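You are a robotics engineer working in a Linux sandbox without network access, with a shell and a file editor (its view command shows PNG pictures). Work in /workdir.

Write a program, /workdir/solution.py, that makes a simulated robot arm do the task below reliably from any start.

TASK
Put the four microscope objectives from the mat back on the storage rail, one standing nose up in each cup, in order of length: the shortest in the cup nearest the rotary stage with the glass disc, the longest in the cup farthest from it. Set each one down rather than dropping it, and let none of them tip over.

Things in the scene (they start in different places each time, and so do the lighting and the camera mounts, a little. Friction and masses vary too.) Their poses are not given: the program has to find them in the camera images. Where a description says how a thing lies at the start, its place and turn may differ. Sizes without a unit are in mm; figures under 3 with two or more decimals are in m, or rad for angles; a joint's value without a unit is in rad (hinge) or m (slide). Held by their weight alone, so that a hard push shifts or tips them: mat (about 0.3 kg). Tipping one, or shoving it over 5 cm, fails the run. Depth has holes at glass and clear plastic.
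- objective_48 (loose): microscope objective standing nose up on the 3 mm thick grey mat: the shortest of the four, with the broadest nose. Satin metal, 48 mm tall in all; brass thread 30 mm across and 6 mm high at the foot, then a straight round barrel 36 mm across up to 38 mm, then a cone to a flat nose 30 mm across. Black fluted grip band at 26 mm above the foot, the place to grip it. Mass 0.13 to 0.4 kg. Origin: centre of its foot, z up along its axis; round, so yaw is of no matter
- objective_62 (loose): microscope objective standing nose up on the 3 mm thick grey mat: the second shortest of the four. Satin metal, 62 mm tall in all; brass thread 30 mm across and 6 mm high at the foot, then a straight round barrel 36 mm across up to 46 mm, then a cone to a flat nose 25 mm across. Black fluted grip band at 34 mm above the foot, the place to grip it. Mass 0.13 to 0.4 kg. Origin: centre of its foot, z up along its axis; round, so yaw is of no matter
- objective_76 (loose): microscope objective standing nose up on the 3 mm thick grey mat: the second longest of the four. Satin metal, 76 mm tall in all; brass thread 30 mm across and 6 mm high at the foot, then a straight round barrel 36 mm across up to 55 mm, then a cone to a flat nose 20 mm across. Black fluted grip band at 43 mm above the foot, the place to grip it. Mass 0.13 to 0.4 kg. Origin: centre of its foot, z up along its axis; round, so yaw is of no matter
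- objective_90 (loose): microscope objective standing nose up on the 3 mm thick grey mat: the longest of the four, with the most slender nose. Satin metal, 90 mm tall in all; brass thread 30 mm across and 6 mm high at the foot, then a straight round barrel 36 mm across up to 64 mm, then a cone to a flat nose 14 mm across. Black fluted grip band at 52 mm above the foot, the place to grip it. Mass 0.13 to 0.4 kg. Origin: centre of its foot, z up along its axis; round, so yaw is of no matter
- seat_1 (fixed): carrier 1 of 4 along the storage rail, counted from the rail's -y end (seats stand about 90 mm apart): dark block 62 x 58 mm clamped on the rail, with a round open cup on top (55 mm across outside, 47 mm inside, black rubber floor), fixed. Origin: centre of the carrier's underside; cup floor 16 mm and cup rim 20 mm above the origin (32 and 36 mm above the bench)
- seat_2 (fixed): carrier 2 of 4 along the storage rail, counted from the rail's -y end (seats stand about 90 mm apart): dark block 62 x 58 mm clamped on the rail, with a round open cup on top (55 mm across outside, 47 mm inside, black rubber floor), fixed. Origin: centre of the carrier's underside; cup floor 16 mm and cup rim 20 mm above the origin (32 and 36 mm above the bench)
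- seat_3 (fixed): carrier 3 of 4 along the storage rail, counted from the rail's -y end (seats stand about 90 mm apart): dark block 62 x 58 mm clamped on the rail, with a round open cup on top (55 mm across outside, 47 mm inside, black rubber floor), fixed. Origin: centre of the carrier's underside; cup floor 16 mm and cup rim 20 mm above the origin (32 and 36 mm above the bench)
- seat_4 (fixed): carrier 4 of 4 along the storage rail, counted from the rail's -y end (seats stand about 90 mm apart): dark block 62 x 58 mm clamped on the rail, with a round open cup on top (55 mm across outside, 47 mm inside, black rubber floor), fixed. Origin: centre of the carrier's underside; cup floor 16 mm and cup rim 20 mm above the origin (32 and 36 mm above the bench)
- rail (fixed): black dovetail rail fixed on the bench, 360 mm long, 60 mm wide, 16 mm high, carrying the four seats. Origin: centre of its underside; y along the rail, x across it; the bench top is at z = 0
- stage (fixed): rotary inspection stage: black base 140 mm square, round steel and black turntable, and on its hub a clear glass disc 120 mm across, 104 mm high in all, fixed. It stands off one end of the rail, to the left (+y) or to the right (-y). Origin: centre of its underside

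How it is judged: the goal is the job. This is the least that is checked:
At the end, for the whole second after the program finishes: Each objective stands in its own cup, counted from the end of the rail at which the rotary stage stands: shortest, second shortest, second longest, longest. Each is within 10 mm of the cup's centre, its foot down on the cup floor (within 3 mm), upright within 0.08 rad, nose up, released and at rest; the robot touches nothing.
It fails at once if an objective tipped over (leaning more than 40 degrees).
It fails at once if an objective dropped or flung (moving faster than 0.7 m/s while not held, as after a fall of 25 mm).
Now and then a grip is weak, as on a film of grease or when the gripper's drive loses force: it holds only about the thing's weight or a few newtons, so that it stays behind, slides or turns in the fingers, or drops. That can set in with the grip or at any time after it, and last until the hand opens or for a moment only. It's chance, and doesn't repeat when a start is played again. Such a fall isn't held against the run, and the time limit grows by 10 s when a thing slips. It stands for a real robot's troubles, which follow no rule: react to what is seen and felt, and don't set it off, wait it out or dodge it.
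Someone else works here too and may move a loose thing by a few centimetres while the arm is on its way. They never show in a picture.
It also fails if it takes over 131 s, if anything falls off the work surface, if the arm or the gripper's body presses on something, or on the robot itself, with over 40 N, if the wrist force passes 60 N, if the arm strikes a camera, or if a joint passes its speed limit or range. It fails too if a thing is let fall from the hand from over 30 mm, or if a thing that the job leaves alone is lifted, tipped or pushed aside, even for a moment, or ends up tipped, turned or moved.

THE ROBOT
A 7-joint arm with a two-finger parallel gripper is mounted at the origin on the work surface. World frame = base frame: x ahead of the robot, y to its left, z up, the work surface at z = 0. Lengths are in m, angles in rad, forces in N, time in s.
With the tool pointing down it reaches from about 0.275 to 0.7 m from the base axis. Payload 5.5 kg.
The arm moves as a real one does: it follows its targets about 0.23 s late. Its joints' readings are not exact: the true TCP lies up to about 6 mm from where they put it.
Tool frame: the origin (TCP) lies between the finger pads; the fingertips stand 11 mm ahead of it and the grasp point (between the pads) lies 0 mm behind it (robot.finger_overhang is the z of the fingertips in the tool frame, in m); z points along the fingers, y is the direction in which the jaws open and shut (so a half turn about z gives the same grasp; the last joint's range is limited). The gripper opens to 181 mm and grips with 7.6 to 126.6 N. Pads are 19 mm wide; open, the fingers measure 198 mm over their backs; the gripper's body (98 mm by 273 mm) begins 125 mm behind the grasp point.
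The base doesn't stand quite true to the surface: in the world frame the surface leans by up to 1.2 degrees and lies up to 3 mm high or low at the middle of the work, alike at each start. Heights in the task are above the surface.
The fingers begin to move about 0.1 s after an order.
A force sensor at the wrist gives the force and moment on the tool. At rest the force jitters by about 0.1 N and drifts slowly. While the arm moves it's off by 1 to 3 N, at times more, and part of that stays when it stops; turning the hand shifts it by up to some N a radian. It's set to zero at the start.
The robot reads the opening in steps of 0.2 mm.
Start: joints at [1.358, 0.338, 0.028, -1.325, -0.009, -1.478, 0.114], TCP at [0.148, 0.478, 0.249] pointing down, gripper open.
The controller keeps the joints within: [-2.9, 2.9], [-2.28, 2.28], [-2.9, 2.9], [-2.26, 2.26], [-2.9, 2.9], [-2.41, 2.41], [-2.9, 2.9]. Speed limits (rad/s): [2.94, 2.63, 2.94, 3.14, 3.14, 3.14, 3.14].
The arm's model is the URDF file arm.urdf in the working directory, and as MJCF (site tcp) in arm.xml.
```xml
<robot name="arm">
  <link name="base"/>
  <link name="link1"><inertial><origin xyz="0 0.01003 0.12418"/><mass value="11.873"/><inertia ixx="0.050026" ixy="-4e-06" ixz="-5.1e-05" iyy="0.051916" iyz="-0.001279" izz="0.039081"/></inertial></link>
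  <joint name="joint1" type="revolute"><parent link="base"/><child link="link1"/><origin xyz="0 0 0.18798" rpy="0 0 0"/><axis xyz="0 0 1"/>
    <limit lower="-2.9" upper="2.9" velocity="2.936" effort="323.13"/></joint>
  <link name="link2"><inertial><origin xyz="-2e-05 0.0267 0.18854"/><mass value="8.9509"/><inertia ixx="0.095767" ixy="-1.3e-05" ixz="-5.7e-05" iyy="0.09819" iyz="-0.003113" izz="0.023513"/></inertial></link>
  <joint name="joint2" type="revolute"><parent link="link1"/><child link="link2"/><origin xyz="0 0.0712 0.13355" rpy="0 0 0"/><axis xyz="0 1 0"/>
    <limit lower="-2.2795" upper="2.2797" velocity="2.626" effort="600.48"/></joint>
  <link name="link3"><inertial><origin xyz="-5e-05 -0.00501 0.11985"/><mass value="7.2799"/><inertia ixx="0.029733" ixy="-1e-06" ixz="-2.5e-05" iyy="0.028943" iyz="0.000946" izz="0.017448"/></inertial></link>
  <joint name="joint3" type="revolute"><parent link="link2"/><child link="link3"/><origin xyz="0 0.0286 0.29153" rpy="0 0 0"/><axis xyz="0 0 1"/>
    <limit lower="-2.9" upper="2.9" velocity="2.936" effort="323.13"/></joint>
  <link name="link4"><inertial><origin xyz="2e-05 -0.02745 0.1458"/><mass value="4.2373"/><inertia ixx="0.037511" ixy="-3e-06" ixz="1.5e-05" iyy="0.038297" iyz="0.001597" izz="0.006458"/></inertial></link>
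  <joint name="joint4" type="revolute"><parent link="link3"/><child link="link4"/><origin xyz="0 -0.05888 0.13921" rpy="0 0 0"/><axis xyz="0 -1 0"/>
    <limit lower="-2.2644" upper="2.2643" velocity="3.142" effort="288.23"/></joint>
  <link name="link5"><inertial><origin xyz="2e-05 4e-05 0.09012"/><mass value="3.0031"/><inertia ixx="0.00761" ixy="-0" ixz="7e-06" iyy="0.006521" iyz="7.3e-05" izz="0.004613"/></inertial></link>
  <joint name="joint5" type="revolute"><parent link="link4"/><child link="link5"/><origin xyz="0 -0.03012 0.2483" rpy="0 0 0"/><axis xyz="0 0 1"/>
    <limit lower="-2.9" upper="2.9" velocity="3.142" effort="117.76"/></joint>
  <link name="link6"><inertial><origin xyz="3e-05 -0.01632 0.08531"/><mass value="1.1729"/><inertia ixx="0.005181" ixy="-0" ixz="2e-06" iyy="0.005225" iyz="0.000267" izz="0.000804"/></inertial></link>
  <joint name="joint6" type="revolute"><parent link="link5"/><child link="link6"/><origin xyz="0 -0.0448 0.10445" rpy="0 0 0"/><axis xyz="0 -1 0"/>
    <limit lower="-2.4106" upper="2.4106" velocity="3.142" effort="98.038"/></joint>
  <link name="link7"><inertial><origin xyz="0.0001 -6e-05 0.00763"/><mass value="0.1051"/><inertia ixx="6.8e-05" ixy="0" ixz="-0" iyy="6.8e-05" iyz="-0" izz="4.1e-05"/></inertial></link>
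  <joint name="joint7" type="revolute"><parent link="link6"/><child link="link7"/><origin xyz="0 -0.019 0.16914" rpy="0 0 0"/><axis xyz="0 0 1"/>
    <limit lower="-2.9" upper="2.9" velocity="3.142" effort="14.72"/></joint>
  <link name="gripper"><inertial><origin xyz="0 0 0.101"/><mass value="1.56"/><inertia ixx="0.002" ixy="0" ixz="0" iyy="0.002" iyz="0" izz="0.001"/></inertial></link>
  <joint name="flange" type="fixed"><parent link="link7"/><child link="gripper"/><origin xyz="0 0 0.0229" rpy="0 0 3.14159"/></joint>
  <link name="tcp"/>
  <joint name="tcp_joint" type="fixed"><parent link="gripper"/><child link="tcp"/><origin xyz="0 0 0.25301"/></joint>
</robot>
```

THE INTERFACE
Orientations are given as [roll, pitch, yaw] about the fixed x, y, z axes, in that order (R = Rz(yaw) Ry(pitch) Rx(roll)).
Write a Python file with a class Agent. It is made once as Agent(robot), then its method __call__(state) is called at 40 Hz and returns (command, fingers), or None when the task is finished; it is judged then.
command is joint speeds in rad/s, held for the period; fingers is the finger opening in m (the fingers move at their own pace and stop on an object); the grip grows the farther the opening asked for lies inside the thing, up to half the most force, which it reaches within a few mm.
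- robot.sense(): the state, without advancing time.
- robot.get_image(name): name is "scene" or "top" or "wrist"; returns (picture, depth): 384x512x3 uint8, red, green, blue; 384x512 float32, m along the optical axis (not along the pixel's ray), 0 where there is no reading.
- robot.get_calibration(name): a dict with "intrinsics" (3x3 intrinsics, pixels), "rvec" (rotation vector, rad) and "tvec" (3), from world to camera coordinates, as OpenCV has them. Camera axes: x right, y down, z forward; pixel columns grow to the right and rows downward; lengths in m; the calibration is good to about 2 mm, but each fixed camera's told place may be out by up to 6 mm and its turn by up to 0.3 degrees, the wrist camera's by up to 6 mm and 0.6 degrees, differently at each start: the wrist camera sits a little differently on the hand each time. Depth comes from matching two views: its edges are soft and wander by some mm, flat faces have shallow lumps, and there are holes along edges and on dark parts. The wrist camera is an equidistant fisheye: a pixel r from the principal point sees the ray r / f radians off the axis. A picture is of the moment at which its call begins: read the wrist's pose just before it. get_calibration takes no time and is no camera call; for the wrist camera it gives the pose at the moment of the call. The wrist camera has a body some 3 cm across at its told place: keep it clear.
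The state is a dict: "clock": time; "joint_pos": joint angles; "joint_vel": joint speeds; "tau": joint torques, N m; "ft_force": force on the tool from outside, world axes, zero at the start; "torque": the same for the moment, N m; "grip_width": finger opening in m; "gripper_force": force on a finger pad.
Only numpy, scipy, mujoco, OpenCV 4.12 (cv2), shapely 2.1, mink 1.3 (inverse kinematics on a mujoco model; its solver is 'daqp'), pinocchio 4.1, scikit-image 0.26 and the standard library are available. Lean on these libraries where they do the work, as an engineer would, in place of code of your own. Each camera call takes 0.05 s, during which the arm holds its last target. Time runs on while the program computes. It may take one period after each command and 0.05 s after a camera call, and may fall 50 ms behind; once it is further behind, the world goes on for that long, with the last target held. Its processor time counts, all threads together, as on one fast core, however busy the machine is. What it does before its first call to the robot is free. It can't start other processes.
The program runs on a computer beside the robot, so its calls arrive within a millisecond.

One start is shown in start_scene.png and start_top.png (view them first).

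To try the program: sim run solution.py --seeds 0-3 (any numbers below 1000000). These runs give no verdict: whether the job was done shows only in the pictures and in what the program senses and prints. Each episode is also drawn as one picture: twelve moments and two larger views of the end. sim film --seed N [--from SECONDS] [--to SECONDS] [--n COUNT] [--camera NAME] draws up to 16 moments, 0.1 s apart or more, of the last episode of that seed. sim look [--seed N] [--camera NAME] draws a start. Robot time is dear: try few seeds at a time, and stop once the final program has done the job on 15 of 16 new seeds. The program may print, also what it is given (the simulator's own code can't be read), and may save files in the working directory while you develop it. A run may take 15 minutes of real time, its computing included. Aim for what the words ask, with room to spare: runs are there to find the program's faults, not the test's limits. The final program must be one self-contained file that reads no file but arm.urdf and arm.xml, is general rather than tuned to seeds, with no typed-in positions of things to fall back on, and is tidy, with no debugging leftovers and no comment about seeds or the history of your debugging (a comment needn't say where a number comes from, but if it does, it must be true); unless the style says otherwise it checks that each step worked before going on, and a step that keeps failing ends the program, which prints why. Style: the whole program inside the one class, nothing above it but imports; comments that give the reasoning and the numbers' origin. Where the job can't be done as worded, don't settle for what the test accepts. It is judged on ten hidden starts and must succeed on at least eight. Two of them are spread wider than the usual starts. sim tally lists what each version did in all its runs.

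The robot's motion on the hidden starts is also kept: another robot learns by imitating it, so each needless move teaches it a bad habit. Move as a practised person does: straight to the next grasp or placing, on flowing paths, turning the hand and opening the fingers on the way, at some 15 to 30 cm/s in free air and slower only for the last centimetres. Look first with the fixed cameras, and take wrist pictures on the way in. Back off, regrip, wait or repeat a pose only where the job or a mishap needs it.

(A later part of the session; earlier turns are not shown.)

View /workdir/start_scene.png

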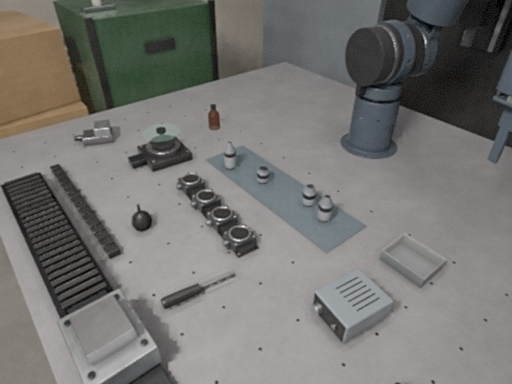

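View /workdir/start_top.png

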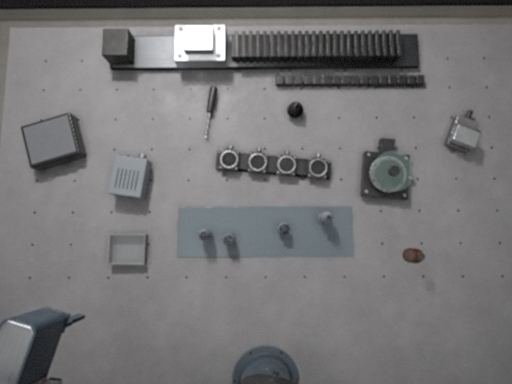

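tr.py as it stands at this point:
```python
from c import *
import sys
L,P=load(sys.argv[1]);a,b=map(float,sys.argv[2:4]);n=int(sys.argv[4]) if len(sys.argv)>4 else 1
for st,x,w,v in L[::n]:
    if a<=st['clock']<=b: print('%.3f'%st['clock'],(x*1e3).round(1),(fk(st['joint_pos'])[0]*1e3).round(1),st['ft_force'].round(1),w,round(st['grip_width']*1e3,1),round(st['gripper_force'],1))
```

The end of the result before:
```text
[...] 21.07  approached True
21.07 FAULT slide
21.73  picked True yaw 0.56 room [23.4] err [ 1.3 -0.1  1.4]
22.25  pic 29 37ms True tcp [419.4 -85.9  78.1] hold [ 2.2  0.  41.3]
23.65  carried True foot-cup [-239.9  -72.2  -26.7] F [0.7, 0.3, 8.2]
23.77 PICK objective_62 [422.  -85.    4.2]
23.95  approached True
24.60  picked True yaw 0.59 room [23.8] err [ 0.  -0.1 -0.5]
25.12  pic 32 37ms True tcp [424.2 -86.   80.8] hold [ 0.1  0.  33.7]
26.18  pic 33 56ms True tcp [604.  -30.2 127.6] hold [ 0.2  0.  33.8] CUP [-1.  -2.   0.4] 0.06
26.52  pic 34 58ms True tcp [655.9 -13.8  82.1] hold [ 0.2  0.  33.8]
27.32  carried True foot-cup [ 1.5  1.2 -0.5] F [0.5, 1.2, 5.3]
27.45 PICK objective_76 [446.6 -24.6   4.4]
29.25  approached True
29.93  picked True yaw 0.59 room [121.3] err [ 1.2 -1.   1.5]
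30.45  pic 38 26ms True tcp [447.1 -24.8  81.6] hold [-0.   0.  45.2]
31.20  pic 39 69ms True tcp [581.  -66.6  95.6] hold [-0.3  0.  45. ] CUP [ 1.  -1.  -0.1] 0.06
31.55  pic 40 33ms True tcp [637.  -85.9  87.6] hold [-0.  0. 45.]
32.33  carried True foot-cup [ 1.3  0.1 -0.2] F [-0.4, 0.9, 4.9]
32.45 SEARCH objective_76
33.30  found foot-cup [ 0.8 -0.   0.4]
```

```bash
cd /workdir; python tr.py 3023 6.8 7.45; echo; python tr.py 3025 6.3 6.9; echo; python tr.py 3022 10.9 11.7; echo; python tr.py 3022 6.6 8.0 3
```

```text
6.800 [ 459.5 -230.2   50.7 1256.6] [ 460.1 -230.2   45.9] [-0.1  0.6 -0.2] 0.0352 35.6 18.0
6.825 [ 459.5 -230.2   53.5 1256.6] [ 460.1 -230.2   45.9] [-0.1  0.6  0.2] 0.0352 35.6 18.0
6.850 [ 459.5 -230.2   56.8 1256.6] [ 460.1 -230.2   45.9] [-0.1  0.6  0.1] 0.0352 35.6 18.0
6.875 [ 459.5 -230.2   60.5 1256.6] [ 460.1 -230.2   45.9] [-0.1  0.6 -0.2] 0.0352 35.6 18.0
6.900 [ 459.5 -230.2   64.6 1256.6] [ 459.8 -230.1   46. ] [ 2.  -0.3 -0.9] 0.0352 35.6 18.0
6.925 [ 459.5 -230.2   68.9 1256.6] [ 458.8 -229.7   46.4] [ 1.4  0.  -2.2] 0.0352 35.6 18.0
6.950 [ 459.5 -230.2   73.2 1256.6] [ 457.4 -229.2   47.3] [-0.9  0.5 -2. ] 0.0352 35.6 18.0
6.975 [ 459.5 -230.2   77.3 1256.6] [ 456.2 -228.8   49. ] [-1.6  1.2 -1.9] 0.0352 35.6 18.0
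7.000 [ 459.5 -230.2   81.2 1256.6] [ 455.7 -228.7   51.5] [-1.2  0.3 -2.1] 0.0352 35.6 18.0
7.025 [ 459.6 -230.1   84.6 1256.6] [ 455.8 -228.8   54.6] [-0.8  0.3 -5.1] 0.0352 35.6 18.0
7.050 [ 459.7 -229.9   87.4 1256.6] [ 456.4 -229.1   58.4] [ 0.5  0.5 -5.1] 0.0352 35.6 18.0
7.075 [ 460.  -229.5   89.7 1256.6] [ 457.2 -229.6   62.6] [-0.3  0.7 -2.6] 0.0352 35.6 18.0
7.100 [ 460.5 -228.8   91.3 1256.6] [ 458.1 -230.    66.8] [-0.3  0.7 -2.4] 0.0352 35.6 18.0
7.125 [ 461.3 -227.7   92.4 1256.6] [ 458.9 -230.4   71.1] [-0.3  1.2 -1.7] 0.0352 35.6 13.7
7.150 [ 462.3 -226.1   93.  1256.6] [ 459.5 -230.7   75.1] [ 0.1  1.8 -2. ] 0.0352 35.6 14.0
7.175 [ 463.4 -224.7   93.7 1256.6] [ 460.1 -231.    78.9] [-0.6  0.7 -2.3] 0.064 35.4 14.1
7.250 [ 464.3 -223.3   94.5 1256.6] [ 461.4 -231.3   88. ] [-0.6 -0.8 -1.9] 0.064 35.4 14.1
7.275 [ 465.1 -222.1   95.8 1256.6] [ 462.  -231.    90.1] [ 0.1 -1.3 -1.8] 0.064 35.4 14.1
7.300 [ 465.7 -221.2   97.5 1256.6] [ 462.7 -230.5   91.6] [-0.1 -1.2 -2.2] 0.064 35.4 14.1
7.325 [ 466.1 -220.6   99.7 1256.6] [ 463.2 -229.7   92.8] [-0.3 -0.9 -1.8] 0.064 35.4 14.1
7.350 [ 466.4 -220.3  102.3 1256.6] [ 463.8 -228.8   93.7] [-0.4 -0.8  0.7] 0.064 37.1 0.0
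7.375 [ 466.5 -220.2  105.  1256.6] [ 464.2 -227.7   94.4] [-0.3 -0.3  0. ] 0.064 40.3 0.0
7.400 [ 466.5 -220.2  107.6 1256.6] [ 464.6 -226.5   95.2] [ 0.1 -0.3 -0.4] 0.064 44.4 0.0
7.425 [ 466.5 -220.2  110.  1256.6] [ 464.9 -225.4   96.2] [-0.1  0.3 -0.8] 0.064 49.1 0.0
7.450 [ 466.5 -220.2  112.  1256.6] [ 465.2 -224.3   97.5] [ 0.3  0.8 -0.2] 0.064 53.9 0.0

6.300 [ 473.4   91.5   76.9 -174.5] [473.8  91.8  58.5] [ 1.5 -0.4 -0.8] 0.0352 35.6 18.0
6.325 [ 473.4   91.5   81.  -174.5] [472.6  91.4  58.8] [ 1.3 -0.2 -0.4] 0.0352 35.6 18.0
6.350 [ 473.4   91.5   85.1 -174.5] [471.   90.8  59.6] [ 0.1 -0.8 -1.9] 0.0352 35.6 18.0
6.375 [ 473.4   91.5   89.  -174.5] [469.6  90.4  61.1] [-0.2 -0.9 -2.8] 0.0352 35.6 18.0
6.400 [ 473.4   91.5   92.5 -174.5] [469.   90.1  63.5] [-1.2 -0.9 -3. ] 0.0352 35.6 18.0
6.425 [ 473.5   91.4   95.4 -174.5] [469.2  90.1  66.6] [-1.6 -0.4 -6.5] 0.0352 35.6 18.0
6.450 [ 473.7   91.    97.9 -174.5] [469.8  90.2  70.2] [-0.4 -0.2 -5.1] 0.0352 35.6 18.0
6.475 [ 474.    90.4   99.7 -174.5] [470.7  90.4  74.2] [-0.6 -0.4 -3.8] 0.0352 35.6 18.0
6.500 [ 474.5   89.5  100.9 -174.5] [471.7  90.6  78.2] [-0.6 -1.1 -3.7] 0.0352 35.6 18.0
6.525 [ 475.3   88.1  101.6 -174.5] [472.5  90.8  82.2] [-0.1 -1.7 -3.2] 0.0352 35.6 13.9
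6.550 [ 476.3   86.2  101.9 -174.5] [473.3  91.   86. ] [-0.6 -1.6 -2.8] 0.0352 35.6 14.1
6.575 [ 477.3   84.4  102.2 -174.5] [473.9  91.1  89.5] [-0.2 -0.9 -2.4] 0.0352 35.6 14.2
6.650 [ 478.3   82.6  102.6 -174.5] [475.7  90.8  97.5] [ 0.8  0.1 -1.9] 0.064 35.4 14.2
6.675 [ 479.2   80.9  103.1 -174.5] [476.4  90.2  99.1] [ 0.4  0.2 -1.5] 0.064 35.4 14.3
6.700 [ 480.    79.5  104.  -174.5] [477.1  89.3 100.2] [ 1.7  0.  -2. ] 0.064 35.4 14.3
6.725 [ 480.6   78.4  105.4 -174.5] [477.7  88.2 101.1] [ 0.7 -0.  -3.2] 0.064 35.4 14.3
6.750 [ 481.    77.7  107.4 -174.5] [478.3  86.9 101.9] [ 0.3 -0.4 -3.2] 0.064 35.4 14.3
6.775 [ 481.2   77.3  109.8 -174.5] [478.9  85.6 102.7] [ 0.4 -0.5 -0.2] 0.064 37.1 0.0
6.800 [ 481.3   77.1  112.7 -174.5] [479.5  84.1 103.5] [-0.1 -0.7 -0.8] 0.064 40.3 0.0
6.825 [ 481.3   77.1  115.9 -174.5] [480.1  82.6 104.3] [ 1.3 -1.  -0.2] 0.064 44.4 0.0
6.850 [ 481.3   77.1  119.2 -174.5] [480.6  81.2 105.3] [ 1.4 -0.9  0.1] 0.064 49.1 0.0
6.875 [ 481.3   77.1  122.4 -174.5] [480.9  79.9 106.3] [ 1.  -1.1  0.4] 0.064 53.9 0.0
6.900 [ 481.3   77.1  125.2 -174.5] [481.1  78.8 107.4] [ 0.3 -1.3  0.5] 0.064 58.1 0.0

10.925 [ 646.9  165.6   80.2 1256.6] [633.1 139.   82.1] [ 0.5  0.4 -0.5] 0.0352 35.6 18.0
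10.950 [ 648.6  169.    79.8 1256.6] [635.7 144.6  81.8] [ 1.2  0.8 -0.9] 0.0352 35.6 18.0
10.975 [ 650.1  171.8   78.9 1256.6] [638.  149.6  81.5] [ 1.1  2.1 -0.9] 0.0352 35.6 18.0
11.000 [ 651.5  174.2   77.5 1256.6] [639.9 154.1  81. ] [ 0.9  1.2 -2. ] 0.0352 35.6 18.0
11.025 [ 652.7  176.1   75.5 1256.6] [641.5 158.1  80.6] [ 0.1  0.9 -1.4] 0.0352 35.6 18.0
11.050 [ 653.8  177.5   73.1 1256.6] [642.9 161.7  80.2] [ 0.1  1.5 -0.6] 0.0352 35.6 18.0
11.075 [ 654.7  178.6   70.4 1256.6] [644.3 165.   79.9] [ 0.2  0.6 -0.6] 0.0352 35.6 18.0
11.100 [ 655.4  179.3   67.8 1256.6] [645.8 168.   79.4] [-1.5  0.5 -1.3] 0.0352 35.6 18.0
11.125 [ 656.   179.8   65.3 1256.6] [647.4 170.9  78.9] [-0.7  0.9 -0.5] 0.0352 35.6 18.0
11.150 [ 656.4  180.1   63.1 1256.6] [649.1 173.5  78.1] [-0.2  1.3 -0.9] 0.0352 35.6 18.0
11.175 [ 656.7  180.2   61.5 1256.6] [650.8 175.9  76.9] [ 0.1  1.3 -0.7] 0.0352 35.6 18.0
11.200 [ 656.9  180.3   60.4 1256.6] [652.2 177.7  75.4] [1.3 1.7 0.1] 0.0352 35.6 18.0
11.275 [ 657.   180.3   59.7 1256.6] [652.7 179.9  68.7] [-0.3  1.3 -0.8] 0.0352 35.6 18.0
11.300 [ 657.   180.3   59.4 1256.6] [652.4 179.9  66.1] [-0.8  0.2 -1.9] 0.0352 35.6 18.0
11.325 [ 657.   180.3   59.2 1256.6] [652.3 179.8  63.7] [-1.4 -0.5 -3.4] 0.0352 35.6 18.0
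11.350 [ 657.   180.3   59.  1256.6] [652.5 179.8  61.6] [-0.7 -0.7 -3.6] 0.0352 35.6 18.0
11.375 [ 657.   180.3   58.9 1256.6] [652.7 179.8  60. ] [-0.1 -1.  -3.2] 0.0352 35.6 18.0
11.400 [ 657.   180.3   58.7 1256.6] [652.9 179.8  58.7] [ 0.1 -0.5 -2.6] 0.0352 35.6 18.0
11.425 [ 657.   180.3   58.5 1256.6] [653.1 179.9  57.9] [ 0.2  0.3 -2.6] 0.0352 35.6 18.0
11.450 [ 657.   180.3   58.4 1256.6] [653.4 179.8  57.6] [-3.3 -0.4 14.2] 0.064 35.6 17.9
11.475 [ 657.   180.3   58.  1256.6] [653.7 179.9  57.6] [-2.4 -1.1  7.6] 0.064 35.6 18.0
11.500 [ 657.   180.3   57.7 1256.6] [654.2 180.   57.7] [-0.3 -0.4 -1.6] 0.064 35.6 18.1
11.525 [ 657.   180.3   57.6 1256.6] [654.7 180.2  57.8] [ 0.2 -0.1 -2.3] 0.064 35.6 18.0
11.550 [ 657.   180.3   57.6 1256.6] [655.1 180.3  57.8] [ 0.2 -0.2 -1.4] 0.064 35.6 18.0
11.575 [ 657.   180.3   57.8 1256.6] [655.4 180.5  57.8] [ 0.1 -0.2 -0.4] 0.064 37.1 0.0
11.600 [ 657.   180.3   58.3 1256.6] [655.7 180.6  57.9] [-0.1 -0.1 -0.2] 0.064 40.3 0.0
11.625 [ 657.   180.3   59.2 1256.6] [656.  180.7  57.8] [ 0.4  0.2 -0.4] 0.064 44.5 0.0
11.650 [ 657.   180.3   60.6 1256.6] [656.1 180.7  57.8] [ 0.2 -0.2 -0. ] 0.064 49.1 0.0
11.675 [ 657.   180.3   62.6 1256.6] [656.2 180.7  57.8] [-0.3 -0.3 -0.1] 0.064 54.1 0.0
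11.700 [ 657.   180.3   65.2 1256.6] [656.2 180.8  57.9] [-0.4 -0.2 -0.7] 0.064 58.1 0.0

6.600 [ 481.9 -173.2   52.2 1256.6] [ 480.9 -173.3   29.7] [ 1.5 -1.5 -2.2] 0.0352 35.6 18.0
6.675 [ 481.9 -173.2   65.4 1256.6] [ 477.9 -172.8   35. ] [-1.4 -0.2 -3. ] 0.0352 35.6 18.0
6.750 [ 482.1 -172.8   75.5 1256.6] [ 479.5 -173.4   46.3] [ 1.3  0.5 -2.7] 0.0352 35.6 18.0
6.825 [ 483.5 -169.9   80.5 1256.6] [ 481.9 -174.3   59.5] [ 1.7  0.  -0.7] 0.0352 35.6 14.2
6.950 [ 485.3 -166.3   83.3 1256.6] [ 484.4 -173.9   76.4] [ 0.1 -0.4 -0.2] 0.0352 35.6 14.4
7.025 [ 485.1 -166.6   83.8 1256.6] [ 485.9 -171.6   81.6] [ 0.4  0.2 -1.2] 0.0352 35.6 14.4
7.100 [ 482.7 -171.5   79.7 1256.6] [ 486.8 -168.9   84.1] [ 0.3  0.8 -0.6] 0.0352 35.6 14.4
7.175 [ 481.8 -173.6   71.6 1256.6] [ 486.8 -168.5   84.3] [ 0.2  0.9 -1.7] 0.0352 35.6 14.4
7.250 [ 481.7 -173.6   61.1 1256.6] [ 486.9 -169.9   83.7] [-0.9 -0.   0.6] 0.0352 35.6 14.4
7.325 [ 481.7 -173.6   51.1 1256.6] [ 487.3 -172.2   77.9] [ 0.  -0.5 -0.2] 0.0352 35.6 14.4
7.400 [ 481.7 -173.6   44.1 1256.6] [ 484.4 -172.8   67.2] [-0.4 -0.2 -1.5] 0.0352 35.6 14.3
7.475 [ 481.7 -173.6   40.8 1256.6] [ 481.3 -172.6   55.4] [ 0.  -1.  -2.1] 0.0352 35.6 14.4
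7.550 [ 481.7 -173.6   39.9 1256.6] [ 479.4 -172.4   46. ] [ 0.  -0.3 -2.7] 0.0352 35.6 14.4
7.625 [ 481.7 -173.6   39.4 1256.6] [ 478.9 -172.4   40.6] [-0.3 -0.4 -3. ] 0.0352 35.6 14.4
7.700 [ 481.7 -173.6   38.8 1256.6] [ 479.9 -172.8   39.1] [ 0.  -0.  -2.8] 0.0352 35.6 14.4
7.775 [ 481.7 -173.6   38.3 1256.6] [ 481.2 -173.2   38.9] [-0.1  0.2 -2. ] 0.0352 35.6 14.4
7.850 [ 481.7 -173.6   37.7 1256.6] [ 481.8 -173.3   38.7] [-0.2 -0.2 -2. ] 0.0352 35.6 14.4
7.925 [ 481.7 -173.6   37.2 1256.6] [ 482.  -173.4   38.4] [-0.1 -0.2 -1.9] 0.0352 35.6 14.4
8.000 [ 481.7 -173.6   37.6 1256.6] [ 482.1 -173.5   38.2] [-0.9  0.6  7.2] 0.064 35.6 14.4
```

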